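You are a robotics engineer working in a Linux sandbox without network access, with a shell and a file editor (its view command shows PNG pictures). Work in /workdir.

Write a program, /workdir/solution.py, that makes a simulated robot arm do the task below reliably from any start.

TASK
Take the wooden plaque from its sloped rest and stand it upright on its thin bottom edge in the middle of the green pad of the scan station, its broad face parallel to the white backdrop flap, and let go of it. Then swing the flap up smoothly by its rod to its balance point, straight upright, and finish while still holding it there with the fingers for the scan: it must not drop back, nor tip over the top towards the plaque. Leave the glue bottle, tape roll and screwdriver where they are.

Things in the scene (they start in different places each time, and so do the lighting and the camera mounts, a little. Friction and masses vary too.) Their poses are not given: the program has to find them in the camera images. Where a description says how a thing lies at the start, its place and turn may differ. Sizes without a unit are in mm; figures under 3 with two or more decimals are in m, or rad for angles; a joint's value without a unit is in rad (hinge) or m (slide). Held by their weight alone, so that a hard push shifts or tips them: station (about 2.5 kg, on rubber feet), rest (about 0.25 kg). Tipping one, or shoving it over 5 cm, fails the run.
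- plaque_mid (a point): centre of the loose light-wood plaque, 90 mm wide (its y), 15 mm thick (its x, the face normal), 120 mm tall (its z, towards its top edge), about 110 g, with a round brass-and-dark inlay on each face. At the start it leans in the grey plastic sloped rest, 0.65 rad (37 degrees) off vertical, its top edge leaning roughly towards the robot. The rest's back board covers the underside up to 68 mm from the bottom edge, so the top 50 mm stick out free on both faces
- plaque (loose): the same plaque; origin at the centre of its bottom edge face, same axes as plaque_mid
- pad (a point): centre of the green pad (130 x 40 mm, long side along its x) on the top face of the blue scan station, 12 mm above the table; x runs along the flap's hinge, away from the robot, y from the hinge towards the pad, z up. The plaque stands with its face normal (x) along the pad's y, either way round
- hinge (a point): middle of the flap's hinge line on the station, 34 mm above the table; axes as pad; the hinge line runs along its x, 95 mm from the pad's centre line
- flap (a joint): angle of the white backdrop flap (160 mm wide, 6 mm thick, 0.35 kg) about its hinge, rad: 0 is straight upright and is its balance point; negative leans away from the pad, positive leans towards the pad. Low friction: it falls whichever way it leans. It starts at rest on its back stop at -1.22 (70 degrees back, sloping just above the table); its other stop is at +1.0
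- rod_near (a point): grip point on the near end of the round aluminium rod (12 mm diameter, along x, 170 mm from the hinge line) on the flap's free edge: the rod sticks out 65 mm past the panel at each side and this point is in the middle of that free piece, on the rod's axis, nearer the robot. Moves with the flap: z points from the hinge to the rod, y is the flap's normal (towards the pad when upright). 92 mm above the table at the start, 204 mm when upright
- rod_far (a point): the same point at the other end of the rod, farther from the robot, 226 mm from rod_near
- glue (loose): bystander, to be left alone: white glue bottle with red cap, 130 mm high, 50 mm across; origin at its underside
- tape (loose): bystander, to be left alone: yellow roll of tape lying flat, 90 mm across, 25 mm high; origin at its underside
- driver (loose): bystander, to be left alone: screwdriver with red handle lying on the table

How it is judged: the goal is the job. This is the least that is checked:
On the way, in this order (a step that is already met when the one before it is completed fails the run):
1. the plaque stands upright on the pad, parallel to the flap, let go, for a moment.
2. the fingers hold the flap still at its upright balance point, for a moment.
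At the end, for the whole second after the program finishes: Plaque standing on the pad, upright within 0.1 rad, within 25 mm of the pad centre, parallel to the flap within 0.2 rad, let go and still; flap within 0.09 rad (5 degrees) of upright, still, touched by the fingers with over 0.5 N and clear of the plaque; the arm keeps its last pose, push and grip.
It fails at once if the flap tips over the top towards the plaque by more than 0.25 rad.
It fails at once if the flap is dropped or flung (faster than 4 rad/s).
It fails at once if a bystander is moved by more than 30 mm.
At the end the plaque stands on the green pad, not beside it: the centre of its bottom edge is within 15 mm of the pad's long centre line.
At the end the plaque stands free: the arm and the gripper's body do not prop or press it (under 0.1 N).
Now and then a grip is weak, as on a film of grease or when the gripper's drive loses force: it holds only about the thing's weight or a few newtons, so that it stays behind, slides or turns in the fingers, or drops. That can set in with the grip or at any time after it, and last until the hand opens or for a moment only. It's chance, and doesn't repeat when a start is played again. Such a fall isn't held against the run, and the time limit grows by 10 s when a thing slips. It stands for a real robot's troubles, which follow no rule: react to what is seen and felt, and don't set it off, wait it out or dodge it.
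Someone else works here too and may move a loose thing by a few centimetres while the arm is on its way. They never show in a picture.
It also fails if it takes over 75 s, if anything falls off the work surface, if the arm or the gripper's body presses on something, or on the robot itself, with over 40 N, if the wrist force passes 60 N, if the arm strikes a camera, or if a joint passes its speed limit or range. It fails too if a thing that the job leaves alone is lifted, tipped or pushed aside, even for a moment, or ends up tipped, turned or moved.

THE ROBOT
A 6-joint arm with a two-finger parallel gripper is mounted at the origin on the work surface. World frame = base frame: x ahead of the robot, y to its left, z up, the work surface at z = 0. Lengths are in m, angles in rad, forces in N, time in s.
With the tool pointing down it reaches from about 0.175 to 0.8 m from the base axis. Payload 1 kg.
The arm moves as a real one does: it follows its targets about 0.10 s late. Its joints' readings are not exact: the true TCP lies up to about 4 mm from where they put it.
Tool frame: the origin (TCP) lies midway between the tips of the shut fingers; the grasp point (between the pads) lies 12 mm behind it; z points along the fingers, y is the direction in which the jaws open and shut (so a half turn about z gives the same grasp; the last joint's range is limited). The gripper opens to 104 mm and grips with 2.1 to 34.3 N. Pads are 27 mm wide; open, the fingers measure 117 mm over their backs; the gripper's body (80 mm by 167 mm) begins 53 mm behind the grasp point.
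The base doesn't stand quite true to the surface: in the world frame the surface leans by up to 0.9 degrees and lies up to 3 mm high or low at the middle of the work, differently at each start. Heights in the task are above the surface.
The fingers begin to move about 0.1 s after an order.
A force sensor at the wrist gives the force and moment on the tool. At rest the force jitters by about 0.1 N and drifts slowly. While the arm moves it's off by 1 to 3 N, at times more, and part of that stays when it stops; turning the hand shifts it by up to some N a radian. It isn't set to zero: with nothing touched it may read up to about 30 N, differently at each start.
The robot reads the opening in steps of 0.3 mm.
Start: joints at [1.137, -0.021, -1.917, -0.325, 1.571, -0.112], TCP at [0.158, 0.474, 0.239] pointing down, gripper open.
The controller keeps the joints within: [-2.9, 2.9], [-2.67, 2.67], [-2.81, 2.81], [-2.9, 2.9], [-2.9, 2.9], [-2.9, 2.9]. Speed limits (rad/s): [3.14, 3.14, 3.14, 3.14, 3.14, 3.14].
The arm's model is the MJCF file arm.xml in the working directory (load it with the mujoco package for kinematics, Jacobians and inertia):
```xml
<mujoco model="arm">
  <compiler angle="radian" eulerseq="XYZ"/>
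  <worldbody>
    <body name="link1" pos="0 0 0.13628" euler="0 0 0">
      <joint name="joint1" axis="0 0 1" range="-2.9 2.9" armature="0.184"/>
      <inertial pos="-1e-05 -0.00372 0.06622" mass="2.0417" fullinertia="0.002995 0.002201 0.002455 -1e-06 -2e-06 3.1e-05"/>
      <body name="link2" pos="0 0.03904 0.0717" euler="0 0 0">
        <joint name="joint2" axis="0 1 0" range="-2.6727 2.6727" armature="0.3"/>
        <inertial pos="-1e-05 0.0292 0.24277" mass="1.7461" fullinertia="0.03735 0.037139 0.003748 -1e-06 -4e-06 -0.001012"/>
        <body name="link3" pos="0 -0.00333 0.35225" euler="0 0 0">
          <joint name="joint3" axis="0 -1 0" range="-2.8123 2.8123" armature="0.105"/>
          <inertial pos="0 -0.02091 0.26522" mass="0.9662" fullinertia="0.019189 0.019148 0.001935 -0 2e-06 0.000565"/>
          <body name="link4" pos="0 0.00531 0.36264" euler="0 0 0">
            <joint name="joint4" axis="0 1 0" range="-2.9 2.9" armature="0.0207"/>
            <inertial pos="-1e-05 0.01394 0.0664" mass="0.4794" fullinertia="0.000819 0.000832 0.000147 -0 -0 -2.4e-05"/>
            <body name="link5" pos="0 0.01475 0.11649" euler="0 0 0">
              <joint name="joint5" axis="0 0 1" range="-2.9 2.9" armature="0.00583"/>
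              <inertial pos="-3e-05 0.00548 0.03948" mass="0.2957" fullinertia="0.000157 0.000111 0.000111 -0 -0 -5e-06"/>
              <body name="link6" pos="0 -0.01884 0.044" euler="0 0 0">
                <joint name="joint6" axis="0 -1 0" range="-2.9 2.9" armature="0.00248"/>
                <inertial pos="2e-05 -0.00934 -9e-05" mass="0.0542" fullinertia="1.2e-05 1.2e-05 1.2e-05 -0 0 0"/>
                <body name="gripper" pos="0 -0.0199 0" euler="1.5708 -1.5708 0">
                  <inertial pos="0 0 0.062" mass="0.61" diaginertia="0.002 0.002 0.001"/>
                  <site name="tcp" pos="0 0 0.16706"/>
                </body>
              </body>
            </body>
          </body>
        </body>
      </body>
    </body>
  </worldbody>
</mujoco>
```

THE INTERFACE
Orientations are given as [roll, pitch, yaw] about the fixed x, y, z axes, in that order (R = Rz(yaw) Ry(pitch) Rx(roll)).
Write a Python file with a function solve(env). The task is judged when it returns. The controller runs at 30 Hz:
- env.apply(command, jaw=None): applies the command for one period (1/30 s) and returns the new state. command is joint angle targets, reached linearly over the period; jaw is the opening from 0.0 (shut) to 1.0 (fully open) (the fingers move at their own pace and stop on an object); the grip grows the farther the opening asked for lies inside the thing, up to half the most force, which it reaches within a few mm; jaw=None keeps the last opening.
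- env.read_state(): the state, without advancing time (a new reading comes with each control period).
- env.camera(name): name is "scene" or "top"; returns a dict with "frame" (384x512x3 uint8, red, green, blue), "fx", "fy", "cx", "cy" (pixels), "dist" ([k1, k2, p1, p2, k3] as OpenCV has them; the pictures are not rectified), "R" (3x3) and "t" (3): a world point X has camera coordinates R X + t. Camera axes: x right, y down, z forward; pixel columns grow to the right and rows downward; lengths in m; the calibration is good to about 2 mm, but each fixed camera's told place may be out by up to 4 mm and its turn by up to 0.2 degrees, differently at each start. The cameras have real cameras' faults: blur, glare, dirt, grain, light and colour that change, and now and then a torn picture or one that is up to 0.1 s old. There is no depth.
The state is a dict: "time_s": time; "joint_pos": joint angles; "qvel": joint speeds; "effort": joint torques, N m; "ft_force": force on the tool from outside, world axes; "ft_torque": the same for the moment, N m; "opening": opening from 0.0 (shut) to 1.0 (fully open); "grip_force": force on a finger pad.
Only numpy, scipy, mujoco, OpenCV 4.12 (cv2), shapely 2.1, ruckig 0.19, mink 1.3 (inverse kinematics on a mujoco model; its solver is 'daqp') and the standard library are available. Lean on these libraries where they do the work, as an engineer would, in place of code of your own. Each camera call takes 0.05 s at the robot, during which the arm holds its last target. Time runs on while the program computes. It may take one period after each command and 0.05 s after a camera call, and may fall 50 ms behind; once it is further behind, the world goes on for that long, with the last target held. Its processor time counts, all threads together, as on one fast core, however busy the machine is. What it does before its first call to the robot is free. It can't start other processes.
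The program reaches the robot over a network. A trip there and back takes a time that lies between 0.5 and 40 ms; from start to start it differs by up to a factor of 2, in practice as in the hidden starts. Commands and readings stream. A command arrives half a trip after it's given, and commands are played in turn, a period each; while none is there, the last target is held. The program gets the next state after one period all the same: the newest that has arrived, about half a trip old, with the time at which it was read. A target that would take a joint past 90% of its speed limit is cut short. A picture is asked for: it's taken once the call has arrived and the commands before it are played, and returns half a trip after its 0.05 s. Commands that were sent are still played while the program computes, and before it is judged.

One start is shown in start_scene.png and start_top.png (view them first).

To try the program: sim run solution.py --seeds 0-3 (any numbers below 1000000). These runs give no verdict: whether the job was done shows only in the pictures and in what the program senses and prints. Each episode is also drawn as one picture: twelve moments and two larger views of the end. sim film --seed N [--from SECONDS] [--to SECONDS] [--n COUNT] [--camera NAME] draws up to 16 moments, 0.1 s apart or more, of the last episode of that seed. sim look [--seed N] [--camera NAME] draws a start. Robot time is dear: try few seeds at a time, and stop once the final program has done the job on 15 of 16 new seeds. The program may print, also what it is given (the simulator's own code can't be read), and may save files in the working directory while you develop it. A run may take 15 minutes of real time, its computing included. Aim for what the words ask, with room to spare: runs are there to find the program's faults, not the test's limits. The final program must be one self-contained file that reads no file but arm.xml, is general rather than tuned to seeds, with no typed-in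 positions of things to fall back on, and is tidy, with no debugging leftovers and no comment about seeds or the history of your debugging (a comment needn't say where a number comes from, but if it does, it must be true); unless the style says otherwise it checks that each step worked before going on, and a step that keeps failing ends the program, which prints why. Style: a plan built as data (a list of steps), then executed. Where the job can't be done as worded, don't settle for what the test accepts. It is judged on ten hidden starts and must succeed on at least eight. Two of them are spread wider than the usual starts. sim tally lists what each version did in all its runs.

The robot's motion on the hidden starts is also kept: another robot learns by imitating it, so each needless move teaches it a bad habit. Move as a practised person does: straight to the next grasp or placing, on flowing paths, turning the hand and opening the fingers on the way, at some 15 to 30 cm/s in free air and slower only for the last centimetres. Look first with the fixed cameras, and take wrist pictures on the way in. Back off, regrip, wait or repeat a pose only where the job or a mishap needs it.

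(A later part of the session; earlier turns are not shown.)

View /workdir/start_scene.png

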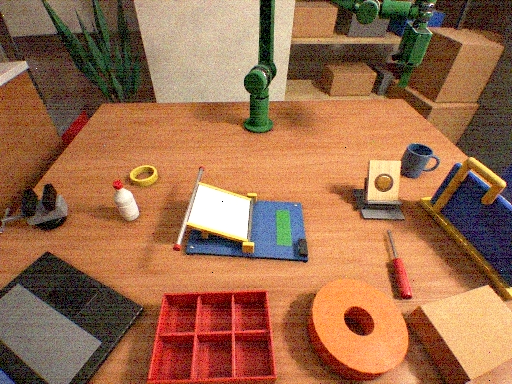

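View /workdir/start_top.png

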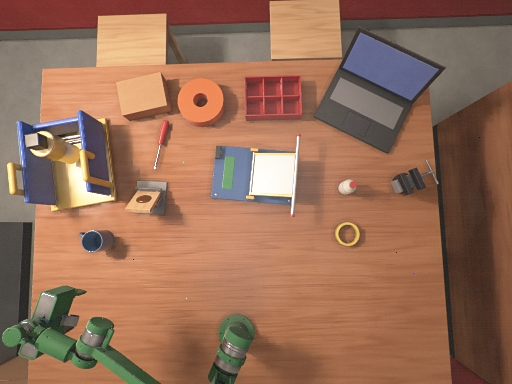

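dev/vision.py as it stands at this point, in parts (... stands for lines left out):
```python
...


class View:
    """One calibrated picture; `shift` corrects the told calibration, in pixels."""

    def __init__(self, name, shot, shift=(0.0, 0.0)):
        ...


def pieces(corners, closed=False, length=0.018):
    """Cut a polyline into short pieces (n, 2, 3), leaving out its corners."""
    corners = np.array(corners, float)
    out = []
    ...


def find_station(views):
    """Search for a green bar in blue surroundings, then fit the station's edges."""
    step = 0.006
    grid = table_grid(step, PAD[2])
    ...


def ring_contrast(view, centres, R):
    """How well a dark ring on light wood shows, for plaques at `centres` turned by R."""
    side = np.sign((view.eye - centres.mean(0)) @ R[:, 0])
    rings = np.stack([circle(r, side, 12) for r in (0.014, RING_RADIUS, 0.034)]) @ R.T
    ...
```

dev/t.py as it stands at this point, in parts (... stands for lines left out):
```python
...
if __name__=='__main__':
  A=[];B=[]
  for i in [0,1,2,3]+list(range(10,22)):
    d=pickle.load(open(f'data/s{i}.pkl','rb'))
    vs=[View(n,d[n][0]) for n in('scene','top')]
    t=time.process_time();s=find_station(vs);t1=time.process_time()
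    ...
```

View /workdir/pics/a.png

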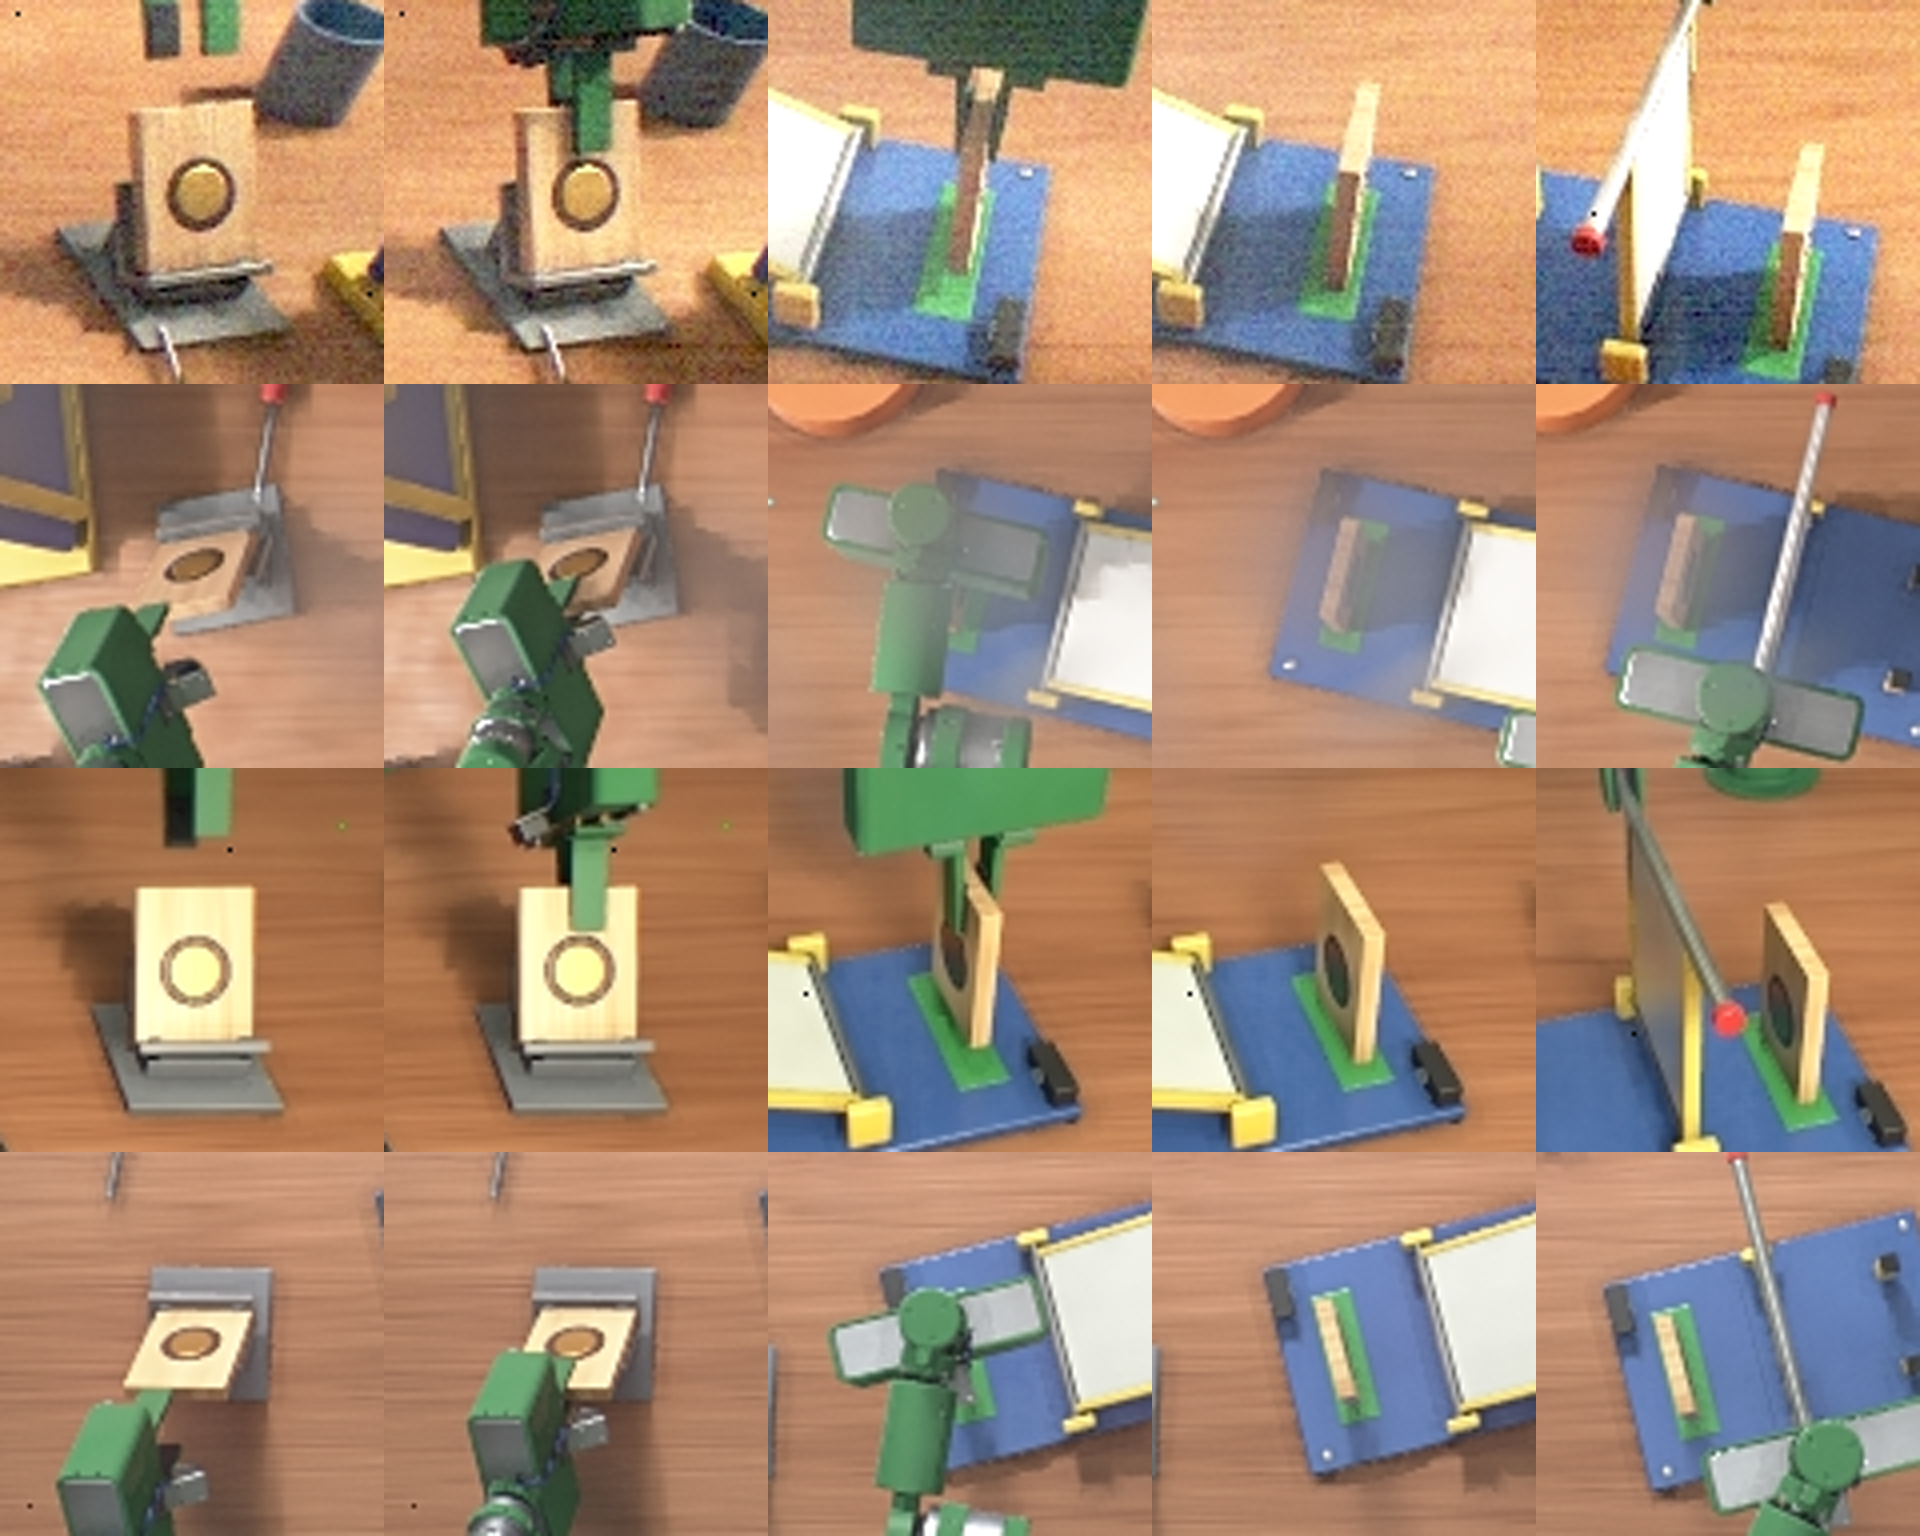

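```bash
cd /workdir; export OMP_NUM_THREADS=1 OPENBLAS_NUM_THREADS=1
cat > solution.py <<'E'
"""Stand the plaque on the scan station's pad, then swing the backdrop flap upright and hold it.

The station and the plaque are found by fitting their outlines to both fixed cameras. The job
itself is PLAN, at the end of the file: a list of steps, each with its check and with the step
to go back to when that check fails.
"""
from collections import Counter, deque
from dataclasses import dataclass
from itertools import product
from typing import Callable

import cv2
import mink
import mujoco
import numpy as np
from scipy.spatial.transform import Rotation, Slerp

cv2.setNumThreads(1)
X, Y, Z = np.eye(3)

# Plaque frame: origin at its centre, x the face normal, z towards the top edge.
THICK, WIDE, TALL = 0.015, 0.090, 0.120
HALF = np.array([THICK, WIDE, TALL]) / 2
RING_RADIUS, RING_Z = 0.024, -0.002   # the inlay's dark ring
REST_LEAN = 0.65
REST_HEIGHT = 0.079                   # of the plaque's centre while it is in the rest
REST_FOOT = (0.086, 0.060, 0.005)     # front edge of the rest's foot: ahead of the plaque, half width, height

# Station frame: origin on the table under the middle of the hinge, axes as the pad's.
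PAD = np.array([0.0, 0.095, 0.012])
HINGE = np.array([0.0, 0.0, 0.034])
PLATE = (0.105, -0.160, 0.154)        # the blue plate: half width, least and greatest y
PANEL = (0.072, 0.012, 0.163, 0.004)  # the flap's white face: half width, least and greatest z, y
ROD_NEAR = np.array([-0.113, 0.0, 0.170])   # in the flap's frame
FAR_CAP = np.array([0.149, 0.0, 0.170])     # red end cap of the rod, in the flap's frame
ROD_DIAMETER = 0.012
FLAP_DOWN = -1.22

DT = 1 / 30
JAW_SPAN = 0.104
JAW_READY = 0.046                     # opening for going over the plaque's faces or the rod
CLEAR_HEIGHT = 0.155                  # fingertips pass over the plaque and the bystanders
FAST, NEAR, CREEP, TOUCH = 0.27, 0.12, 0.05, 0.025   # m/s
TURN_RATE = 1.4                       # rad/s
MAX_TRIES = 4


# ---------------------------------------------------------------- geometry

def rot(axis, angle):
    return cv2.Rodrigues(np.asarray(axis, float) * angle)[0]


def turn_between(a, b):
    return np.arccos(np.clip((np.trace(a.T @ b) - 1) / 2, -1, 1))


@dataclass
class Pose:
    p: np.ndarray
    R: np.ndarray

    def __call__(self, points):
        return np.asarray(points) @ self.R.T + self.p

    def __matmul__(self, other):
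        return Pose(self(other.p), self.R @ other.R)

    def inverse(self):
        return Pose(-self.R.T @ self.p, self.R.T)

    def shifted(self, offset):
        return Pose(self.p + offset, self.R)


def flap_pose(angle):
    return Pose(HINGE, rot(X, -angle))


def stand_pose(side=1):
    """The plaque standing in the middle of the pad, in the station's frame."""
    return Pose(PAD + Z * TALL / 2, rot(Z, -side * np.pi / 2))


# ---------------------------------------------------------------- outlines

class View:
    """One calibrated picture; `shift` corrects the told calibration, in pixels."""

    def __init__(self, name, shot, shift=(0.0, 0.0)):
        self.name = name
        self.image = cv2.GaussianBlur(shot["frame"].astype(np.float32), (0, 0), 0.6)
        self.R, self.t = np.asarray(shot["R"]), np.asarray(shot["t"])
        self.eye = -self.R.T @ self.t
        self.focal = np.array([shot["fx"], shot["fy"]])
        self.centre = np.array([shot["cx"], shot["cy"]])
        self.dist = np.asarray(shot["dist"])
        self.shift = np.array(shift, float)

    def project(self, points):
        c = points @ self.R.T + self.t
        x, y = c[..., 0] / c[..., 2], c[..., 1] / c[..., 2]
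        k1, k2, p1, p2, k3 = self.dist
        r2 = x * x + y * y
        k = 1 + r2 * (k1 + r2 * (k2 + r2 * k3))
        u = x * k + 2 * p1 * x * y + p2 * (r2 + 2 * x * x)
        v = y * k + 2 * p2 * x * y + p1 * (r2 + 2 * y * y)
        return np.stack([u, v], -1) * self.focal + self.centre + self.shift

    def sample(self, pixels):
        flat = pixels.reshape(len(pixels), -1, 2).astype(np.float32)
        colours = cv2.remap(self.image, flat, None, cv2.INTER_LINEAR, borderMode=cv2.BORDER_REPLICATE)
        return colours.reshape(*pixels.shape[:-1], 3)

    def colours(self, points):
        return self.sample(self.project(points))


NO_PIECES = np.empty((0, 2, 3))


def pieces(*corners, length=0.018):
    """Cut a polyline into short pieces (n, 2, 3), leaving out its corners."""
    corners = np.array(corners, float)
    out = []
    for a, b in zip(corners, corners[1:]):
        span = np.linalg.norm(b - a)
        along = np.linspace(0.003, span - 0.003, max(1, round(span / length)) + 1) / span
        cuts = a + along[:, None] * (b - a)
        out.append(np.stack([cuts[:-1], cuts[1:]], 1))
    return np.concatenate(out)


def inlay_circle(radius, side, count):
    a = np.arange(count) * 2 * np.pi / count
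    return np.stack([np.full(count, side * (THICK / 2 + 0.0005)),
                     radius * np.cos(a), RING_Z + radius * np.sin(a)], 1)


# An outline is what a view should show of a thing: (colour edges, dark lines), in the thing's frame.

def station_outline(view, pose):
    x, y0, y1 = PLATE
    w, r0, r1, h = PANEL
    z = PAD[2]
    edges = [PAD + pieces(*[(0.065 * i, 0.02 * j, 0) for i, j in ((1, 1), (1, -1), (-1, -1), (-1, 1), (1, 1))]),
             pieces((-x, 0.03, z), (-x, y1, z), (0.04, y1, z)),
             flap_pose(FLAP_DOWN)(pieces((w, h, r0), (w, h, r1), (-w, h, r1), (-w, h, r0)))]
    if view.name == "top":
        edges += [pieces((x, 0.03, z), (x, 0.12, z)), pieces((-x, -0.03, z), (-x, y0 + 0.02, z))]
    return np.concatenate(edges), NO_PIECES


def plaque_outline(view, pose):
    """The plaque's silhouette, and the ring if a face is turned to the camera."""
    eye = pose.inverse()(view.eye)
    edges = []
    for along, si, sj in product(range(3), (1, -1), (1, -1)):
        i, j = (along + 1) % 3, (along + 2) % 3
        if (si * eye[i] > HALF[i]) != (sj * eye[j] > HALF[j]):
            ends = np.zeros((2, 3))
            ends[:, i], ends[:, j], ends[:, along] = si * HALF[i], sj * HALF[j], (-HALF[along], HALF[along])
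            edges.append(pieces(*ends, length=0.014))
    if abs(eye[0]) < 0.3 * np.linalg.norm(eye):
        return np.concatenate(edges), NO_PIECES
    ring = inlay_circle(RING_RADIUS, np.sign(eye[0]), 16)
    return np.concatenate(edges), np.stack([ring, np.roll(ring, 1, 0)], 1)


def resting_outline(view, pose):
    """The plaque above the lip of the rest, and the front edge of the rest's foot."""
    edges, ring = plaque_outline(view, pose)
    ahead, half, height = REST_FOOT
    foot = pieces((ahead, -half, height - REST_HEIGHT), (ahead, half, height - REST_HEIGHT))
    return np.concatenate([edges[edges[:, :, 2].mean(1) > -0.045], foot @ rot(Y, -REST_LEAN)]), ring


# ---------------------------------------------------------------- fitting

# Brightness and two colour differences.
OPPONENT = np.array([[0.33, 0.33, 0.33], [0.7, -0.7, 0.0], [0.3, 0.3, -0.6]], np.float32).T


def match(view, ends, dark_line, reach):
    """Look across each projected piece for a colour edge or a dark line: its pixel, normal and weight."""
    middle, along = ends.mean(1), ends[:, 1] - ends[:, 0]
    normal = along[:, ::-1] * (1, -1) / (np.linalg.norm(along, axis=1, keepdims=True) + 1e-9)
    across = np.arange(-reach - 2, reach + 2.1, 0.5)
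    grid = (middle[:, None, None] + across[:, None, None] * normal[:, None, None]
            + np.linspace(-0.4, 0.4, 4)[:, None] * along[:, None, None])
    profile = view.sample(grid).mean(2) @ OPPONENT
    if dark_line:
        light = profile[..., 0]
        strength = np.maximum((light[:, :-6] + light[:, 6:]) / 2 - light[:, 3:-3], 0)
    else:
        strength = np.linalg.norm(profile[:, 4:-2] - profile[:, 2:-4], axis=2)
    across, inner = across[4:-4], strength[:, 1:-1]
    peaks = inner * (inner >= strength[:, :-2]) * (inner > strength[:, 2:])
    best = np.argmax(peaks * np.exp(-(across / reach) ** 2), 1)
    rows = np.arange(len(best))
    a, b, c = (strength[rows, best + k] for k in range(3))
    offset = across[best] + 0.25 * np.clip((a - c) / np.minimum(a - 2 * b + c, -1e-6), -1, 1)
    power = peaks[rows, best] ** 2
    return middle + offset[:, None] * normal, normal, power / (power + 100)


@dataclass
class Fit:
    pose: Pose
    support: list       # for each view, the share of the outline that it shows
    shifts: dict        # for each camera, its corrected shift
    kind: str = ""      # for the plaque: "resting", "standing" or "lying"
    ring: float = 0.0

    @property
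    def merit(self):
        return sum(self.support) + 2 * self.ring

    @property
    def sure(self):
        return max(self.support) > 0.4 and self.ring > 0.2


def fit(views, outline, guess, spread, shift_spread=0.4, reaches=(4, 3, 2, 1.5)):
    """Fit an outline to the pictures by robust least squares on matched edges.

    `spread` is how far the pose is likely to be from the guess (x, y, z and the turns about them);
    each picture may slide by about `shift_spread` pixels. `reaches` is the search width of each round.
    """
    spread = np.r_[spread, np.full(2 * len(views), shift_spread)]
    models = [outline(view, guess) for view in views]
    points = [np.concatenate(model).mean(1) for model in models]
    owner = np.repeat(range(len(views)), [len(p) for p in points])
    state = np.zeros(len(spread))
    slides = state[6:].reshape(-1, 2)

    def moved(s):
        return Pose(guess.p + s[:3], rot(s[3:6], 1.0) @ guess.R)

    for reach in reaches:
        probes = [moved(state)] + [moved(state[:6] + d) for d in 1e-4 * np.eye(6)]
        found = [match(view, view.project(probes[0](part)) + slide, dark_line, reach)
                 for view, model, slide in zip(views, models, slides)
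                 for dark_line, part in enumerate(model) if len(part)]
        pixels, normals, weight = map(np.concatenate, zip(*found))
        expected = np.concatenate([view.project(np.array([probe(p) for probe in probes])) + slide
                                   for view, p, slide in zip(views, points, slides)], 1)
        errors = ((expected - pixels) * normals).sum(2)
        jacobian = spread * np.hstack([(errors[1:] - errors[0]).T / 1e-4]
                                      + [normals * (owner == k)[:, None] for k in range(len(views))])
        error = errors[0]
        for scale in (reach / 2, reach / 3, reach / 4):
            weighted = jacobian.T * weight / (1 + (error / scale) ** 2) ** 2 / 0.6 ** 2
            step = -np.linalg.solve(weighted @ jacobian + np.eye(len(state)),
                                    weighted @ errors[0] + state / spread)
            error = errors[0] + jacobian @ step
        state += step * spread
    agree = weight * np.exp(-(error / 0.8) ** 2)
    return Fit(moved(state), [agree[owner == k].mean() for k in range(len(views))],
               {view.name: view.shift + slide for view, slide in zip(views, slides)})


# ---------------------------------------------------------------- finding things

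def table_grid(step, height):
    x, y = np.meshgrid(np.arange(0.15, 0.80, step), np.arange(-0.55, 0.62, step), indexing="ij")
    return np.stack([x, y, np.full_like(x, height)], -1)


def find_station(views):
    """Search for a green bar in blue surroundings, then fit the station's edges."""
    step = 0.006
    grid = table_grid(step, PAD[2])
    green, blue = 0, 0
    for view in views:
        r, g, b = cv2.split(view.colours(grid))
        green = green + np.clip(g - np.maximum(r, b), 0, 25)
        blue = blue + np.clip(b - np.maximum(r, g), 0, 15)
    x, y = np.meshgrid(*[np.arange(-15, 16) * step] * 2, indexing="ij")

    def response(yaw, window):
        u, v = np.abs(x * np.cos(yaw) + y * np.sin(yaw)), np.abs(y * np.cos(yaw) - x * np.sin(yaw))
        bar = (u < 0.065) & (v < 0.02)
        rim = (u < 0.085) & (v < 0.04) & ~bar
        kernel = (bar / bar.sum() - rim / rim.sum()).astype(np.float32)
        score = (np.maximum(cv2.filter2D(green[window], -1, kernel), 0)
                 * np.maximum(cv2.filter2D(blue[window], -1, -kernel), 0))
        return score.max(), np.unravel_index(score.argmax(), score.shape), yaw

    _, cell, _ = max(response(yaw, np.s_[:, :]) for yaw in (-0.6, 0.0, 0.6))
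    window = tuple(slice(max(i - 20, 0), i + 21) for i in cell)
    _, cell, yaw = max(response(yaw, window) for yaw in np.arange(-1.2, 1.21, 0.06))
    guesses = [Pose(grid[window][cell] - R @ PAD, R) for R in (rot(Z, yaw + d) for d in (-0.06, 0.0, 0.06))]
    return max((fit(views, station_outline, guess, (0.02, 0.02, 0.003, 0.008, 0.008, 0.2), 0.9, (5, 4, 3, 2, 1.5))
                for guess in guesses), key=lambda f: f.merit)


def ring_contrast(view, centres, R):
    """How well a dark ring on light wood shows, for plaques at `centres` turned by R."""
    side = np.sign((view.eye - centres.mean(0)) @ R[:, 0])
    circles = np.stack([inlay_circle(r, side, 12) for r in (0.014, RING_RADIUS, 0.034)]) @ R.T
    colours = view.colours(centres[:, None, None] + circles)
    inside, ring, outside = np.moveaxis(colours[..., 0] + colours[..., 1], 1, 0)
    dip = (outside + np.minimum(inside, outside) - 2 * ring) / (outside + 40)
    wooden = (colours[:, 2, :, 0] - colours[:, 2, :, 2]).mean(1) > 0
    return np.maximum(dip.mean(1) - dip.std(1), 0) * wooden


def ring_guesses(views, height, turns):
    """The likeliest poses of a plaque at about this height with one of these turns, best first."""
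    grid = table_grid(0.004, height)
    middle = turns[len(turns) // 2]
    rises = np.linspace(-0.018, 0.018, 19)
    guesses = []
    for view in views:
        # A cheap sieve first: the inlay is not blue and is darker than what lies around it.
        red, green, blue = cv2.split(view.colours(grid + middle[:, 0] * THICK / 2))
        dark = cv2.blur(cv2.morphologyEx(np.log(green + 20), cv2.MORPH_BLACKHAT, np.ones((9, 9))), (15, 15))
        centres = grid[(dark > 0.025) & (np.minimum(red, green) > 0.9 * blue)][:30000]
        if not len(centres):
            continue
        score = ring_contrast(view, centres, middle)
        for _ in range(3):
            place = centres[score.argmax()]
            score[np.linalg.norm(centres - place, axis=1) < 0.03] = -1
            # The other camera tells how far along this one's line of sight the ring lies.
            line = place + rises[:, None] * (view.eye - place) / (view.eye - place)[2]
            both = np.array([sum(np.sqrt(ring_contrast(v, line, R)) for v in views) for R in turns]) - 3 * abs(rises)
            turn, rise = np.unravel_index(both.argmax(), both.shape)
            guesses.append((both.max(), Pose(line[rise], turns[turn])))
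    return [pose for _, pose in sorted(guesses, key=lambda guess: -guess[0])]


def fit_plaque(views, kind, guess, **options):
    outline, spread = {"resting": (resting_outline, (0.02, 0.02, 0.004, 0.015, 0.015, 0.3)),
                       "standing": (plaque_outline, (0.02, 0.02, 0.002, 0.01, 0.01, 0.2)),
                       "lying": (plaque_outline, (0.02, 0.02, 0.01, 0.15, 0.15, 0.3))}[kind]
    result = fit(views, outline, guess, spread, **options)
    nudged = result.pose(0.0015 * np.array([0 * Y, Y, -Y, Z, -Z]))
    result.kind = kind
    result.ring = sum(min(ring_contrast(view, nudged, result.pose.R).max(), 0.4) for view in views)
    return result


def best_fit(views, kind, guesses, yaws):
    """Fit from each guess, turned by each yaw, until one fit is clearly the plaque."""
    fits = []
    for guess in guesses:
        fits += [fit_plaque(views, kind, Pose(guess.p, rot(Z, yaw) @ guess.R)) for yaw in yaws]
        best = max(fits, key=lambda f: f.merit)
        if best.sure and min(best.support) > 0.45:
            break
    return max((f for f in fits if f.sure), key=lambda f: f.merit, default=None)


def find_resting(views):
    turns = [rot(Z, yaw) @ rot(Y, -REST_LEAN) for yaw in np.linspace(-0.75, 0.75, 7)]
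    return best_fit(views, "resting", ring_guesses(views, REST_HEIGHT, turns)[:4], (-0.25, 0.0, 0.25))


def find_lying(views):
    """Find a plaque that has fallen on a face, flat or propped on something."""
    guesses = [guess for height in (0.014, 0.048)
               for guess in ring_guesses(views, height, [rot(Y, -np.pi / 2)])[:3]]
    return best_fit(views, "lying", guesses, np.arange(8) * np.pi / 8)


def plate_overlap(view, station, plaque):
    """How well the wood seen in front of the station's plate agrees with this pose of the plaque."""
    x, y = np.meshgrid(np.arange(-0.095, 0.06, 0.003), np.arange(0.035, 0.146, 0.003))
    points = station(np.stack([x, y, np.full_like(x, PAD[2])], -1))
    colours = view.colours(points)
    warmth = colours[..., 0] - colours[..., 1]
    wood = warmth > min(np.percentile(warmth, 35), -6) / 3
    eye = plaque.inverse()(view.eye)
    rays = plaque.inverse()(points) - eye + 1e-9
    a, b = (HALF - eye) / rays, (-HALF - eye) / rays
    hidden = np.minimum(a, b).max(-1) < np.maximum(a, b).min(-1)
    return (wood & hidden).sum() / max((wood | hidden).sum(), 1)


def find_standing(views, station):
    """Find the plaque standing on or beside the pad, where the cameras see it nearly edge on."""
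    def judged(pose):
        result = fit_plaque(views, "standing", pose, reaches=(3, 3, 2, 1.5))
        overlaps = [plate_overlap(view, station, result.pose) for view in views]
        return np.multiply(result.support, overlaps), result

    scores, best = judged(station @ stand_pose())
    if scores.sum() < 0.6:
        guesses = [station @ Pose(stand_pose().p + (x, y, 0), rot(Z, yaw) @ stand_pose().R) for x, y, yaw
                   in product(np.linspace(-0.04, 0.04, 5), np.linspace(-0.048, 0.048, 13), (-0.3, 0.0, 0.3))]
        guesses.sort(key=lambda pose: -sum(plate_overlap(view, station, pose) for view in views))
        scores, best = max([(scores, best)] + [judged(pose) for pose in guesses[:4]], key=lambda j: j[0].sum())
    return best if scores.max() > 0.3 else None


def find_flap_angle(views, station, about):
    """The flap's angle near `about`, from the rod's far red cap; None if the cap does not show."""
    angles = about + np.linspace(-0.2, 0.2, 81)
    caps = station(np.array([flap_pose(angle)(FAR_CAP) for angle in angles]))
    around = np.array([(np.cos(a), np.sin(a)) for a in np.arange(12) * np.pi / 6])
    score = 0
    for view in views:
        radius = 0.009 * view.focal[0] / np.linalg.norm(caps[0] - view.eye)
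        circles = radius * np.array([0.25, 0.6, 1.7])[:, None, None] * around
        r, g, b = np.moveaxis(view.sample(view.project(caps)[:, None, None] + circles), -1, 0)
        red = np.minimum(r - 2 * g + b, r - b) / (r + g + b + 30)
        score = score + red[:, :2].mean((1, 2)) - np.maximum(red[:, 2], 0).mean(1)
    if score.max() < 0.08:
        return None
    peak = np.maximum(score - 0.6 * score.max(), 0) * (abs(angles - angles[score.argmax()]) < 0.06)
    return peak @ angles / peak.sum()


# ---------------------------------------------------------------- the arm

class Arm:
    """Streams smooth tool paths to the controller and keeps the latest readings."""

    def __init__(self, env):
        self.env = env
        model = mujoco.MjModel.from_xml_path("arm.xml")
        self.kinematics = mink.Configuration(model)
        self.task = mink.FrameTask("tcp", "site", position_cost=1.0, orientation_cost=0.3)
        self.limits = [mink.ConfigurationLimit(model, min_distance_from_limits=0.05)]
        self.state = env.read_state()
        self.q = np.array(self.state["joint_pos"])
        self.stride = np.zeros(6)
        self.target = self.forward(self.q)
        self.jaw = self.opening
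        self.forces = deque([np.array(self.state["ft_force"])] * 12, maxlen=12)

    @property
    def opening(self):
        return self.state["opening"] * JAW_SPAN

    @property
    def measured(self):
        return self.forward(self.state["joint_pos"])

    @property
    def force(self):
        return (self.forces[-1] + self.forces[-2]) / 2

    @property
    def earlier_force(self):
        """The force a quarter of a second ago: the sensor's offset, if nothing was touched then."""
        return np.median(list(self.forces)[:7], 0)

    def forward(self, q):
        self.kinematics.update(np.asarray(q))
        tool = self.kinematics.get_transform_frame_to_world("tcp", "site")
        return Pose(tool.translation().copy(), tool.rotation().as_matrix())

    def inverse(self, pose, q):
        self.kinematics.update(q)
        self.task.set_target(mink.SE3.from_rotation_and_translation(mink.SO3.from_matrix(pose.R), pose.p))
        for _ in range(2):
            step = mink.solve_ik(self.kinematics, [self.task], 1.0, "daqp", 1e-5, limits=self.limits)
            self.kinematics.integrate_inplace(step, 1.0)
        return self.kinematics.q.copy()

    def joint_travel(self, poses):
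        """How far the joints turn on the way through these poses; infinite if the arm cannot follow."""
        q, travel = self.q, 0.0
        for pose in smooth_path(self.target, [(pose, FAST) for pose in poses])[::-5][::-1]:
            q, before = self.inverse(pose, q), q
            reached = self.forward(q)
            if (np.linalg.norm(reached.p - pose.p) > 0.003 or turn_between(reached.R, pose.R) > 0.02
                    or abs(q - before).max() > 5 * DT * 2.6):
                return np.inf
            travel += abs(q - before).sum()
        return travel

    def send(self, q):
        self.stride = q - self.q
        self.stride /= max(1.0, abs(self.stride).max() / (2.6 * DT))
        self.q = self.q + self.stride
        self.state = self.env.apply(self.q, self.jaw / JAW_SPAN)
        self.forces.append(np.array(self.state["ft_force"]))

    def aim(self, pose):
        self.target = pose
        self.send(self.inverse(pose, self.q))

    def hold(self, seconds, until=lambda: False):
        for _ in range(round(seconds / DT)):
            self.aim(self.target)
            if until():
                break

    def move(self, legs, until=lambda: False):
        """Glide through (pose, speed) legs; returns True if `until` cut the move short."""
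        for pose in smooth_path(self.target, legs):
            self.aim(pose)
            if until():
                return True
        return False

    def brake(self):
        stride = self.stride
        for share in np.linspace(1, 0, 8)[1:]:
            self.send(self.q + share * stride)
        self.target = self.forward(self.q)

    def relax(self):
        """Stop pushing: make the place where the hand is its target."""
        self.target = Pose(self.measured.p, self.target.R)

    def holds(self, width):
        return abs(self.opening - width) < 0.004

    def close(self):
        """Wait for the closing fingers to grip something or to meet."""
        self.jaw = 0.0
        self.hold(1.2, until=lambda: self.state["grip_force"] > 10 or self.opening < 0.002)
        self.hold(2 * DT)
        self.relax()

    def open(self, width):
        """Open the fingers and wait until they are clear of what they held."""
        self.jaw = width
        clear = min(self.opening + 0.010, width - 0.002)
        self.hold(1.0, until=lambda: self.opening > clear)


def smooth_path(start, legs):
    """Poses, one per period, along straight legs whose corners, start and stop are rounded off."""
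    poses, times = [start], [0.0]
    for pose, speed in legs:
        times.append(times[-1] + max(np.linalg.norm(pose.p - poses[-1].p) / speed,
                                     turn_between(pose.R, poses[-1].R) / TURN_RATE, 1e-3))
        poses.append(pose)
    window = np.hanning(15)[1:-1]
    t = np.clip(np.arange(2 - len(window), times[-1] / DT + len(window)) * DT, 0, times[-1])
    turns = Slerp(times, Rotation.from_matrix([pose.R for pose in poses]))(t).as_quat()
    turns[1:] *= np.cumprod(np.sign((turns[1:] * turns[:-1]).sum(1)))[:, None]
    columns = [np.interp(t, times, [pose.p[k] for pose in poses]) for k in range(3)] + list(turns.T)
    rows = np.array([np.convolve(column, window / window.sum(), "valid") for column in columns]).T
    return [Pose(p, R) for p, R in zip(rows[:, :3], Rotation.from_quat(rows[:, 3:]).as_matrix())]


def backed_off(hand, least=0.0):
    """The hand drawn back along its fingers by at least `least`, and up to the clear height."""
    back = hand.shifted(-least * hand.R[:, 2])
    rise = max(CLEAR_HEIGHT - back.p[2], 0.0)
    return back.shifted(rise * Z)


# ---------------------------------------------------------------- the job

class Failed(Exception):
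    """A step did not work; the text says why."""


@dataclass
class Grasp:
    hand: Pose      # the tool in the plaque's frame
    width: float    # between the gripping fingers
    ready: float    # opening on the way in


def face_grasps():
    """Pinch the faces from the top edge, 25 mm down, with the hand either way round."""
    return [Grasp(Pose((TALL / 2 - 0.037) * Z, np.array([s * Y, s * X, -Z]).T), THICK, JAW_READY) for s in (1, -1)]


def edge_grasps():
    """Span the width of a fallen plaque, the hand leaning to its top edge and the wrist bracket up."""
    above = Pose(0.012 * Z, np.array([Z, Y, -X]).T)
    return [Grasp(Pose(above.p, rot(Y, -lean) @ above.R), WIDE, JAW_SPAN) for lean in (0.7, 0.5)]


class Job:
    """What is known about the scene, and the actions and checks that the plan is made of."""

    def __init__(self, env):
        self.env = env
        self.arm = Arm(env)
        self.shifts = {}
        self.station = None
        self.plaque = None      # the latest Fit of the plaque
        self.grasp = None
        self.last_held = None   # where the plaque's bottom edge was when last in the fingers
        self.felt_pad = False
        self.side_bias = 0.0    # correction along the jaws, learnt by touch, for a fallen plaque
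        self.rod_offset = np.zeros(3)
        self.views = []

    def look(self, names=("scene", "top")):
        self.views = [View(name, self.env.camera(name), self.shifts.get(name, (0, 0))) for name in names]
        return self.views

    def way_out(self):
        """The leg that lifts the hand clear before it travels, if it is low."""
        hand = self.arm.target
        if hand.p[2] > CLEAR_HEIGHT - 0.015:
            return []
        return [(backed_off(hand, 0.04), 0.18)]

    # -- looking

    def find_station(self):
        self.shifts = {}
        found = find_station(self.look())
        if max(found.support) < 0.45:
            raise Failed("the station does not show in the pictures")
        self.station, self.shifts = found.pose, found.shifts
        for view in self.views:
            view.shift = self.shifts[view.name]

    def search_plaque(self, views):
        found = find_resting(views)
        if self.grasp is None and found:
            return found
        fits = [f for f in (found, find_lying(views)) if f]
        best = max(fits, key=lambda f: f.merit, default=None)
        if best and best.kind == "lying":
            best.pose = self.right_way_up(best.pose)
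        return best or find_standing(views, self.station)

    def right_way_up(self, pose):
        """A plaque topples over its bottom edge, so its top points away from where it came down."""
        if self.last_held is not None and pose.R[:, 2] @ (pose.p - self.last_held) < 0:
            return Pose(pose.p, pose.R @ rot(X, np.pi))
        return pose

    def find_plaque(self):
        self.plaque = self.search_plaque(self.views)
        if self.plaque is None:
            raise Failed("the plaque does not show in the pictures")

    def look_again(self):
        """After a mishap: let go, and look, from where the hand is if it is not in the way."""
        arm = self.arm
        arm.open(max(arm.jaw, self.grasp.ready if self.grasp else JAW_READY))
        if self.way_out():
            arm.move(self.way_out())
        self.plaque = self.search_plaque(self.look())
        if self.plaque is None or min(self.plaque.support) < 0.35:
            hand = arm.target
            outward = np.r_[hand.p[:2], 0] / np.linalg.norm(hand.p[:2])
            arm.move([(Pose(0.27 * outward + 0.25 * Z, hand.R), FAST)])
            arm.hold(0.15)
            self.look()
            self.find_plaque()

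    # -- the plaque

    def stand_hands(self, grasp):
        return [self.station @ stand_pose(side) @ grasp.hand for side in (1, -1)]

    def reach_plaque(self):
        arm, plaque = self.arm, self.plaque
        out = self.way_out()
        lying = plaque.kind == "lying"

        def travel(grasp):
            hand = plaque.pose @ grasp.hand
            return arm.joint_travel([pose for pose, _ in out] + [backed_off(hand, 0.07), hand])

        options = edge_grasps() if lying else face_grasps()
        options.sort(key=lambda g: turn_between(arm.target.R, plaque.pose.R @ g.hand.R) * (not lying))
        self.grasp = next((grasp for grasp in options if np.isfinite(travel(grasp))), None)
        if self.grasp is None:
            raise Failed("the plaque is out of reach")
        arm.jaw = self.grasp.ready
        hand = plaque.pose @ self.grasp.hand
        if lying:
            self.reach_lying(out, hand.shifted(self.side_bias * hand.R[:, 1]))
        else:
            self.reach_upright(out, hand)

    def reach_upright(self, out, hand):
        """Go over the top edge, with a last look just before in case the plaque has been moved."""
        arm, ahead = self.arm, hand.R[:, 2]
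        looked = self.plaque.kind != "resting"

        def trouble():
            nonlocal looked
            to_go = np.linalg.norm(hand.p - arm.target.p)
            if to_go < 0.055 and not looked:
                looked = True
                return self.plaque_moved()
            return to_go < 0.045 and (arm.earlier_force - arm.force) @ ahead > 5

        legs = [(backed_off(hand, 0.075), FAST), (hand.shifted(-0.052 * ahead), 1.5 * CREEP), (hand, NEAR)]
        if arm.move(out + legs, until=trouble):
            arm.relax()
            raise Failed("the plaque is no longer where it was seen")

    def plaque_moved(self):
        clearest = ("scene", "top")[self.plaque.support[1] > self.plaque.support[0] + 0.2]
        now = fit_plaque(self.look([clearest]), "resting", self.plaque.pose, reaches=(3, 2, 1.5))
        return (now.ring < 0.05 or now.support[0] < 0.2 or np.linalg.norm(now.pose.p - self.plaque.pose.p) > 0.006
                or turn_between(now.pose.R, self.plaque.pose.R) > 0.15)

    def reach_lying(self, out, hand):
        """Come down around a fallen plaque until the fingertips feel what it lies on."""
        arm, up = self.arm, self.plaque.pose.R[:, 0]
        arm.move(out + [(backed_off(hand.shifted(0.06 * up)), FAST), (hand.shifted(0.03 * up), NEAR)])
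        arm.hold(0.2)
        free, free_moment = arm.force, np.array(arm.state["ft_torque"])
        arm.move([(hand.shifted(-0.006 * up), TOUCH)], until=lambda: (arm.force - free) @ up > 3)
        arm.relax()
        if (arm.target.p - hand.p) @ up > 0.010:
            # One finger has landed on the plaque; the moment tells which.
            side = np.sign((arm.state["ft_torque"] - free_moment) @ np.cross(hand.R[:, 1], up))
            self.side_bias += 0.004 * side
            arm.move([(arm.target.shifted(0.006 * up), CREEP),
                      (arm.target.shifted(0.006 * up + 0.005 * side * hand.R[:, 1]), CREEP)])
            arm.move([(arm.target.shifted(-0.028 * up), TOUCH)], until=lambda: (arm.force - free) @ up > 3)
            arm.relax()
        arm.move([(arm.target.shifted(0.0015 * up), CREEP)])

    def grip_plaque(self):
        arm, plaque = self.arm, self.plaque
        arm.jaw = 0.0
        arm.hold(DT)
        if plaque.kind == "resting":
            # While the fingers close, see where across its width they take it.
            now = fit_plaque(self.look(), "resting", plaque.pose)
            aside = plaque.pose.inverse()(now.pose.p)[1]
            if now.sure and abs(aside) > 0.004:
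                self.grasp.hand = self.grasp.hand.shifted(-aside * Y)
        arm.close()
        if self.grasp.width == WIDE:
            height = plaque.pose.inverse()(arm.target.p)[0]
            self.grasp.hand.p[0] = np.clip(height, -0.002, 0.008)

    def check_plaque_held(self):
        if not self.arm.holds(self.grasp.width):
            raise Failed(f"the plaque is not in the fingers (opening {self.arm.opening * 1000:.0f} mm)")

    def plaque_lost(self):
        if not self.arm.holds(self.grasp.width):
            return True
        self.last_held = (self.arm.measured @ self.grasp.hand.inverse())(-TALL / 2 * Z)
        return False

    def lift_legs(self):
        hand, (normal, _, top) = self.arm.target, self.plaque.pose.R.T
        if self.plaque.kind == "resting":
            return [(hand.shifted(0.025 * top), NEAR), (hand.shifted(0.08 * top + 0.02 * Z), 0.2)]
        if self.plaque.kind == "standing":
            return [(hand.shifted(0.02 * Z), NEAR)]
        return [(hand.shifted(0.02 * normal), CREEP), (Pose(np.r_[hand.p[:2], 0.19], hand.R), NEAR)]

    def carry_plaque(self):
        """Lift the plaque, turn it upright on the way, and lower it until it touches the pad."""
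        arm, lift = self.arm, self.lift_legs()
        hover = 0.02 if self.plaque.kind == "standing" else 0.06
        start = lift[-1][0]

        def legs_to(hand):
            above = hand.shifted(hover * Z)
            turned = Pose(above.p + 0.15 * (start.p - above.p), hand.R)
            return lift + [(turned, FAST), (above, FAST), (hand.shifted(0.009 * Z), NEAR),
                           (hand.shifted(-0.012 * Z), TOUCH)]

        hands = self.stand_hands(self.grasp)
        if self.grasp.width == THICK:
            hands.sort(key=lambda hand: turn_between(hand.R, self.rod_hand(FLAP_DOWN).R))
        hand = next((h for h in hands if np.isfinite(arm.joint_travel([p for p, _ in legs_to(h)[:-1]]))), None)
        if hand is None:
            raise Failed("the pad cannot be reached with this grasp")
        free = arm.force

        def landed():
            nonlocal free
            over_pad = np.linalg.norm(arm.target.p[:2] - hand.p[:2]) < 0.004
            free = arm.earlier_force
            return over_pad and (arm.force - free)[2] > 3

        touched = arm.move(legs_to(hand), until=lambda: self.plaque_lost() or landed())
        if self.plaque_lost():
            arm.brake()
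            return
        arm.relax()
        if touched and arm.target.p[2] > hand.p[2] + 0.006:
            # Early: the plaque has slid down in the fingers, or it was only a jolt. Feel again, slowly.
            arm.hold(0.2)
            touched = arm.move([(hand.shifted(-0.012 * Z), TOUCH)], until=lambda: (arm.force - free)[2] > 5)
            arm.relax()
        self.felt_pad = touched and abs(arm.target.p[2] - hand.p[2]) < 0.008

    def release_plaque(self):
        self.arm.open(self.grasp.ready)

    def check_released(self):
        if self.arm.opening < self.grasp.width + 0.005:
            raise Failed("the fingers do not open")

    def check_plaque_stands(self):
        found = find_standing(self.views, self.station)
        if found is None:
            if not self.felt_pad or self.search_plaque(self.views):
                raise Failed("the plaque is not standing on the pad")
            print("The cameras cannot make out the plaque; going by its touch-down on the pad.")
            return
        seen = self.station.inverse() @ found.pose
        along, across = abs(seen.p - PAD)[:2]
        if along > 0.018 or across > 0.010 or abs(seen.R[0, 0]) > 0.13:
            raise Failed("the plaque stands off the middle of the pad")

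    # -- the flap

    def rod_hand(self, angle):
        """The hand pointing down on the rod's near end, the rod 15 mm in from the fingertips."""
        rod = self.station(flap_pose(angle)(ROD_NEAR))
        return Pose(rod - 0.015 * Z + self.rod_offset, self.station.R @ rot(X, np.pi))

    def reach_rod(self):
        arm = self.arm
        self.rod_offset = np.zeros(3)
        hand = self.rod_hand(FLAP_DOWN)
        if arm.opening < 0.02:
            arm.open(JAW_READY)
        legs = self.way_out() + [(backed_off(hand), FAST), (hand.shifted(0.03 * Z), 0.2), (hand, NEAR)]

        def bumped():
            to_go = np.linalg.norm(arm.target.p - hand.p)
            if to_go < 0.15:
                arm.jaw = JAW_READY
            return to_go < 0.04 and (arm.force - arm.earlier_force)[2] > 6

        if arm.move(legs, until=bumped):
            arm.relax()
            raise Failed("the fingers came down on something")

    def grip_rod(self):
        arm = self.arm
        arm.jaw = 0.0
        arm.hold(DT)
        self.look()
        self.rod_free_force = arm.force
        arm.close()
        self.rod_offset = arm.target.p - self.rod_hand(FLAP_DOWN).p

    def check_rod_held(self):
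        if not self.arm.holds(ROD_DIAMETER):
            raise Failed(f"the rod is not in the fingers (opening {self.arm.opening * 1000:.0f} mm)")

    def swing(self, start, end):
        """Follow the rod's arc, giving way along the fingers so as not to load the hinge."""
        arm, give = self.arm, 0.0
        legs = [(self.rod_hand(angle), NEAR) for angle in np.linspace(start, end, 25)[1:]]
        for pose in smooth_path(arm.target, legs):
            push = (arm.force - self.rod_free_force)[2]
            give = np.clip(give + 0.0015 * DT * (push - np.clip(push, -3.0, 1.0)), -0.008, 0.008)
            arm.aim(pose.shifted(give * Z))
            if not arm.holds(ROD_DIAMETER):
                arm.brake()
                return
        self.rod_offset += give * Z
        arm.hold(0.2)

    def raise_flap(self):
        self.swing(FLAP_DOWN, 0.0)

    def trim_flap(self):
        """Check by camera that the flap is upright, and move it the rest of the way if it is not."""
        aim = 0.0
        for _ in range(3):
            angle = find_flap_angle(self.look(), self.station, 0.0)
            if angle is None:
                print("The cameras cannot make out the rod; going by the arm's own position.")
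            if angle is None or abs(angle) < 0.035:
                self.arm.hold(0.4)
                return
            start, aim = aim, np.clip(aim - angle, -0.08, 0.08)
            self.swing(start, aim)
            self.check_rod_held()
        raise Failed(f"the flap stays {angle:.2f} rad off upright")


@dataclass
class Step:
    name: str
    action: Callable
    check: Callable = None    # for actions that do not check themselves
    back_to: str = None       # the step to go on from when this one fails; None ends the program
    then: str = None          # the step to go on from when it works; None is the next one


PLAN = [
    Step("find the station", Job.find_station, back_to="find the station"),
    Step("find the plaque", Job.find_plaque, back_to="look again", then="reach the plaque"),
    Step("look again", Job.look_again, back_to="look again"),
    Step("reach the plaque", Job.reach_plaque, back_to="look again"),
    Step("grip the plaque", Job.grip_plaque, Job.check_plaque_held, back_to="look again"),
    Step("carry it to the pad", Job.carry_plaque, Job.check_plaque_held, back_to="look again"),
    Step("let go", Job.release_plaque, Job.check_released, back_to="let go"),
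    Step("reach the rod", Job.reach_rod, back_to="reach the rod"),
    Step("grip the rod", Job.grip_rod, Job.check_rod_held, back_to="reach the rod"),
    Step("see that the plaque stands", Job.check_plaque_stands, back_to="look again"),
    Step("raise the flap", Job.raise_flap, Job.check_rod_held, back_to="reach the rod"),
    Step("hold it upright", Job.trim_flap),
    Step("see that the rod is held", Job.check_rod_held, back_to="reach the rod"),
]


def solve(env):
    job = Job(env)
    index_of = {step.name: i for i, step in enumerate(PLAN)}
    failures = Counter()
    index = 0
    while index < len(PLAN):
        step = PLAN[index]
        try:
            step.action(job)
            if step.check:
                step.check(job)
            index = index_of[step.then] if step.then else index + 1
        except Failed as reason:
            failures[step.name] += 1
            if step.back_to is None or failures[step.name] >= MAX_TRIES:
                print(f"Giving up at '{step.name}': {reason}.")
                return
            print(f"'{step.name}' failed: {reason}. Going back to '{step.back_to}'.")
            index = index_of[step.back_to]
    print("Done: the plaque stands on the pad and the flap is held upright.")
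E
cat > dev/t.py <<'E'
import pickle,glob,time,sys
sys.path.insert(0,'/workdir')
from solution import *
np.set_printoptions(precision=4,suppress=True)
if __name__=='__main__':
  for i in [0,1,2,3]+list(range(10,22)):
   d=pickle.load(open(f'data/s{i}.pkl','rb'))
   for k in (0,1):
    vs=[View(n,d[n][k]) for n in('scene','top')]
    t=time.process_time();s=find_station(vs);t1=time.process_time()
    for v in vs:v.shift=s.shifts[v.name]
    p=find_resting(vs);t2=time.process_time()
    l=find_lying(vs);st=find_standing(vs,s.pose)
    print(i,s.pose.p,'%.3f'%(np.arctan2(s.pose.R[1,0],s.pose.R[0,0])),np.round(s.support,2),'|',p.pose.p,'%.3f %.2f'%(np.arctan2(-p.pose.R[0,1],p.pose.R[1,1]),p.ring),np.round(p.support,2),'%.2f %.2f'%(t1-t,t2-t1),'flap %.3f'%(find_flap_angle(vs,s.pose,-1.22) or 0),'%.2f'%p.merit,l and (np.round(l.support,2),round(l.merit,2)),st)
  for f in glob.glob('data/p*.pkl'):
    L,sh,*_=pickle.load(open(f,'rb'))
    s=find_station([View(n,c) for n,c in sh['start'].items()]);V=lambda k:[View(n,c,s.shifts[n]) for n,c in sh[k].items()]
    st=find_standing(V('rod'),s.pose);print((s.pose.inverse()@st.pose).p-PAD,st.support,[plate_overlap(v,s.pose,st.pose) for v in V('rod')],find_flap_angle(V('end'),s.pose,0))
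E
python dev/t.py
```

```text
0 [ 0.5571 -0.1052  0.0039] -0.241 [0.73 0.66] | [0.5038 0.3395 0.091 ] 0.184 0.58 [0.62 0.57] 0.11 0.41 flap -1.219 2.34 None None
0 [ 0.5572 -0.1053  0.0037] -0.242 [0.72 0.66] | [0.5039 0.3395 0.0909] 0.185 0.58 [0.63 0.56] 0.10 0.29 flap -1.224 2.34 None None
1 [ 0.5301 -0.121  -0.0015] 0.222 [0.83 0.81] | [0.4409 0.2147 0.0792] -0.022 0.71 [0.69 0.69] 0.10 0.27 flap -1.231 2.79 None None
1 [ 0.5299 -0.121  -0.0016] 0.222 [0.82 0.82] | [0.4406 0.2147 0.0793] -0.025 0.70 [0.69 0.69] 0.10 0.26 flap -1.232 2.78 None None
2 [ 0.525  -0.1128 -0.0007] -0.202 [0.85 0.82] | [0.4834 0.3183 0.0847] -0.231 0.72 [0.58 0.66] 0.09 0.41 flap -1.214 2.68 None None
2 [ 0.525  -0.1127 -0.0007] -0.203 [0.84 0.82] | [0.4833 0.3184 0.0847] -0.229 0.72 [0.58 0.66] 0.09 0.34 flap -1.215 2.68 None None
3 [ 0.4826 -0.0478 -0.0006] 0.039 [0.68 0.75] | [0.4066 0.3604 0.0802] -0.192 0.66 [0.57 0.68] 0.07 0.31 flap -1.194 2.57 None None
3 [ 0.4826 -0.0478 -0.0006] 0.039 [0.67 0.75] | [0.4066 0.3603 0.0806] -0.189 0.66 [0.57 0.68] 0.09 0.27 flap -1.194 2.57 None None
10 [ 0.535  -0.1378  0.0011] -0.174 [0.82 0.83] | [0.429  0.2505 0.0865] 0.252 0.66 [0.66 0.64] 0.11 0.26 flap -1.221 2.62 None None
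10 [ 0.535  -0.1378  0.001 ] -0.175 [0.82 0.83] | [0.429  0.2506 0.0864] 0.253 0.66 [0.66 0.64] 0.10 0.26 flap -1.220 2.62 None None
11 [ 0.5089 -0.2166 -0.0011] -0.235 [0.79 0.28] | [0.4362 0.212  0.0747] -0.205 0.60 [0.67 0.6 ] 0.11 0.23 flap -1.226 2.48 None None
11 [ 0.5087 -0.2168 -0.001 ] -0.234 [0.79 0.16] | [0.4358 0.2123 0.0745] -0.207 0.56 [0.67 0.56] 0.11 0.24 flap -1.227 2.35 None None
12 [ 0.5859 -0.0733  0.    ] -0.166 [0.78 0.72] | [0.5217 0.2568 0.0768] -0.223 0.61 [0.77 0.69] 0.09 0.32 flap -1.207 2.69 None None
12 [ 0.5855 -0.0732  0.    ] -0.165 [0.77 0.72] | [0.5215 0.2568 0.0766] -0.223 0.60 [0.77 0.69] 0.09 0.27 flap -1.208 2.66 None None
13 [ 0.58   -0.1192  0.001 ] -0.119 [0.86 0.62] | [0.4438 0.2785 0.0827] -0.285 0.61 [0.68 0.56] 0.10 0.45 flap -1.223 2.45 None None
13 [ 0.5799 -0.1192  0.0011] -0.118 [0.86 0.64] | [0.4438 0.2785 0.083 ] -0.280 0.62 [0.67 0.56] 0.10 0.35 flap -1.225 2.47 None None
14 [ 0.5301 -0.191   0.0012] 0.180 [0.84 0.76] | [0.4437 0.2143 0.0793] 0.173 0.64 [0.73 0.68] 0.07 0.37 flap -1.218 2.68 None None
14 [ 0.53   -0.191   0.0011] 0.180 [0.84 0.76] | [0.4436 0.2143 0.0792] 0.172 0.64 [0.71 0.68] 0.07 0.32 flap -1.222 2.67 None None
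15 [ 0.5882 -0.0874 -0.0009] -0.228 [0.72 0.72] | [0.5078 0.2464 0.0828] -0.052 0.58 [0.64 0.57] 0.10 0.26 flap -1.215 2.37 None None
15 [ 0.5883 -0.0874 -0.0009] -0.227 [0.73 0.73] | [0.5079 0.2464 0.0829] -0.051 0.58 [0.65 0.57] 0.11 0.26 flap -1.215 2.38 None None
16 [ 0.5426 -0.0653  0.0002] -0.078 [0.63 0.72] | [0.4771 0.2921 0.0794] 0.258 0.58 [0.69 0.63] 0.11 0.34 flap -1.203 2.48 None None
16 [ 0.5426 -0.0654  0.0001] -0.077 [0.63 0.71] | [0.4773 0.2921 0.0791] 0.258 0.58 [0.68 0.61] 0.09 0.35 flap -1.205 2.47 None None
17 [ 0.603  -0.0952  0.0003] -0.062 [0.75 0.8 ] | [0.4788 0.3128 0.0841] 0.091 0.63 [0.54 0.57] 0.08 0.22 flap -1.228 2.38 None None
17 [ 0.603  -0.0952  0.0003] -0.062 [0.74 0.8 ] | [0.4788 0.3129 0.084 ] 0.085 0.63 [0.57 0.57] 0.06 0.25 flap -1.229 2.40 None None
18 [ 0.4571 -0.1497 -0.    ] -0.211 [0.77 0.68] | [0.4359 0.2192 0.0795] 0.092 0.57 [0.68 0.66] 0.06 0.21 flap -1.215 2.47 None None
18 [ 0.457  -0.1497  0.    ] -0.212 [0.76 0.68] | [0.4359 0.2192 0.0796] 0.091 0.56 [0.69 0.66] 0.06 0.19 flap -1.216 2.47 None None
19 [ 0.5569 -0.1432  0.0002] -0.217 [0.82 0.79] | [0.4744 0.2227 0.0815] 0.073 0.63 [0.65 0.44] 0.08 0.33 flap -1.219 2.35 None None
19 [ 0.5569 -0.1432  0.0001] -0.216 [0.83 0.79] | [0.4744 0.2226 0.0815] 0.073 0.63 [0.63 0.44] 0.06 0.29 flap -1.222 2.33 None None
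20 [ 0.5009 -0.0972  0.0003] 0.013 [0.73 0.75] | [0.4366 0.2622 0.07  ] 0.368 0.44 [0.67 0.47] 0.06 0.20 flap -1.212 2.03 None None
20 [ 0.5009 -0.0972  0.0002] 0.011 [0.75 0.72] | [0.4368 0.262  0.0702] 0.371 0.45 [0.69 0.51] 0.07 0.19 flap -1.213 2.10 None None
21 [ 0.4894 -0.204   0.0035] -0.202 [0.46 0.8 ] | [0.4102 0.2186 0.0822] -0.169 0.70 [0.39 0.55] 0.08 0.31 flap -1.179 2.33 None None
21 [ 0.4894 -0.204   0.0035] -0.202 [0.46 0.81] | [0.4102 0.2186 0.0825] -0.156 0.69 [0.41 0.54] 0.09 0.21 flap -1.179 2.32 None None
[-0.0005  0.0037  0.0602] [np.float64(0.6985404329677741), np.float64(0.5991156019519714)] [np.float64(0.8250377073906485), np.float64(0.7362637362637363)] 0.01862963146249832
[-0.0027  0.0022  0.0606] [np.float64(0.7574032875003454), np.float64(0.45138776791062796)] [np.float64(0.7538071065989848), np.float64(0.4557823129251701)] -0.009457289007604805
```

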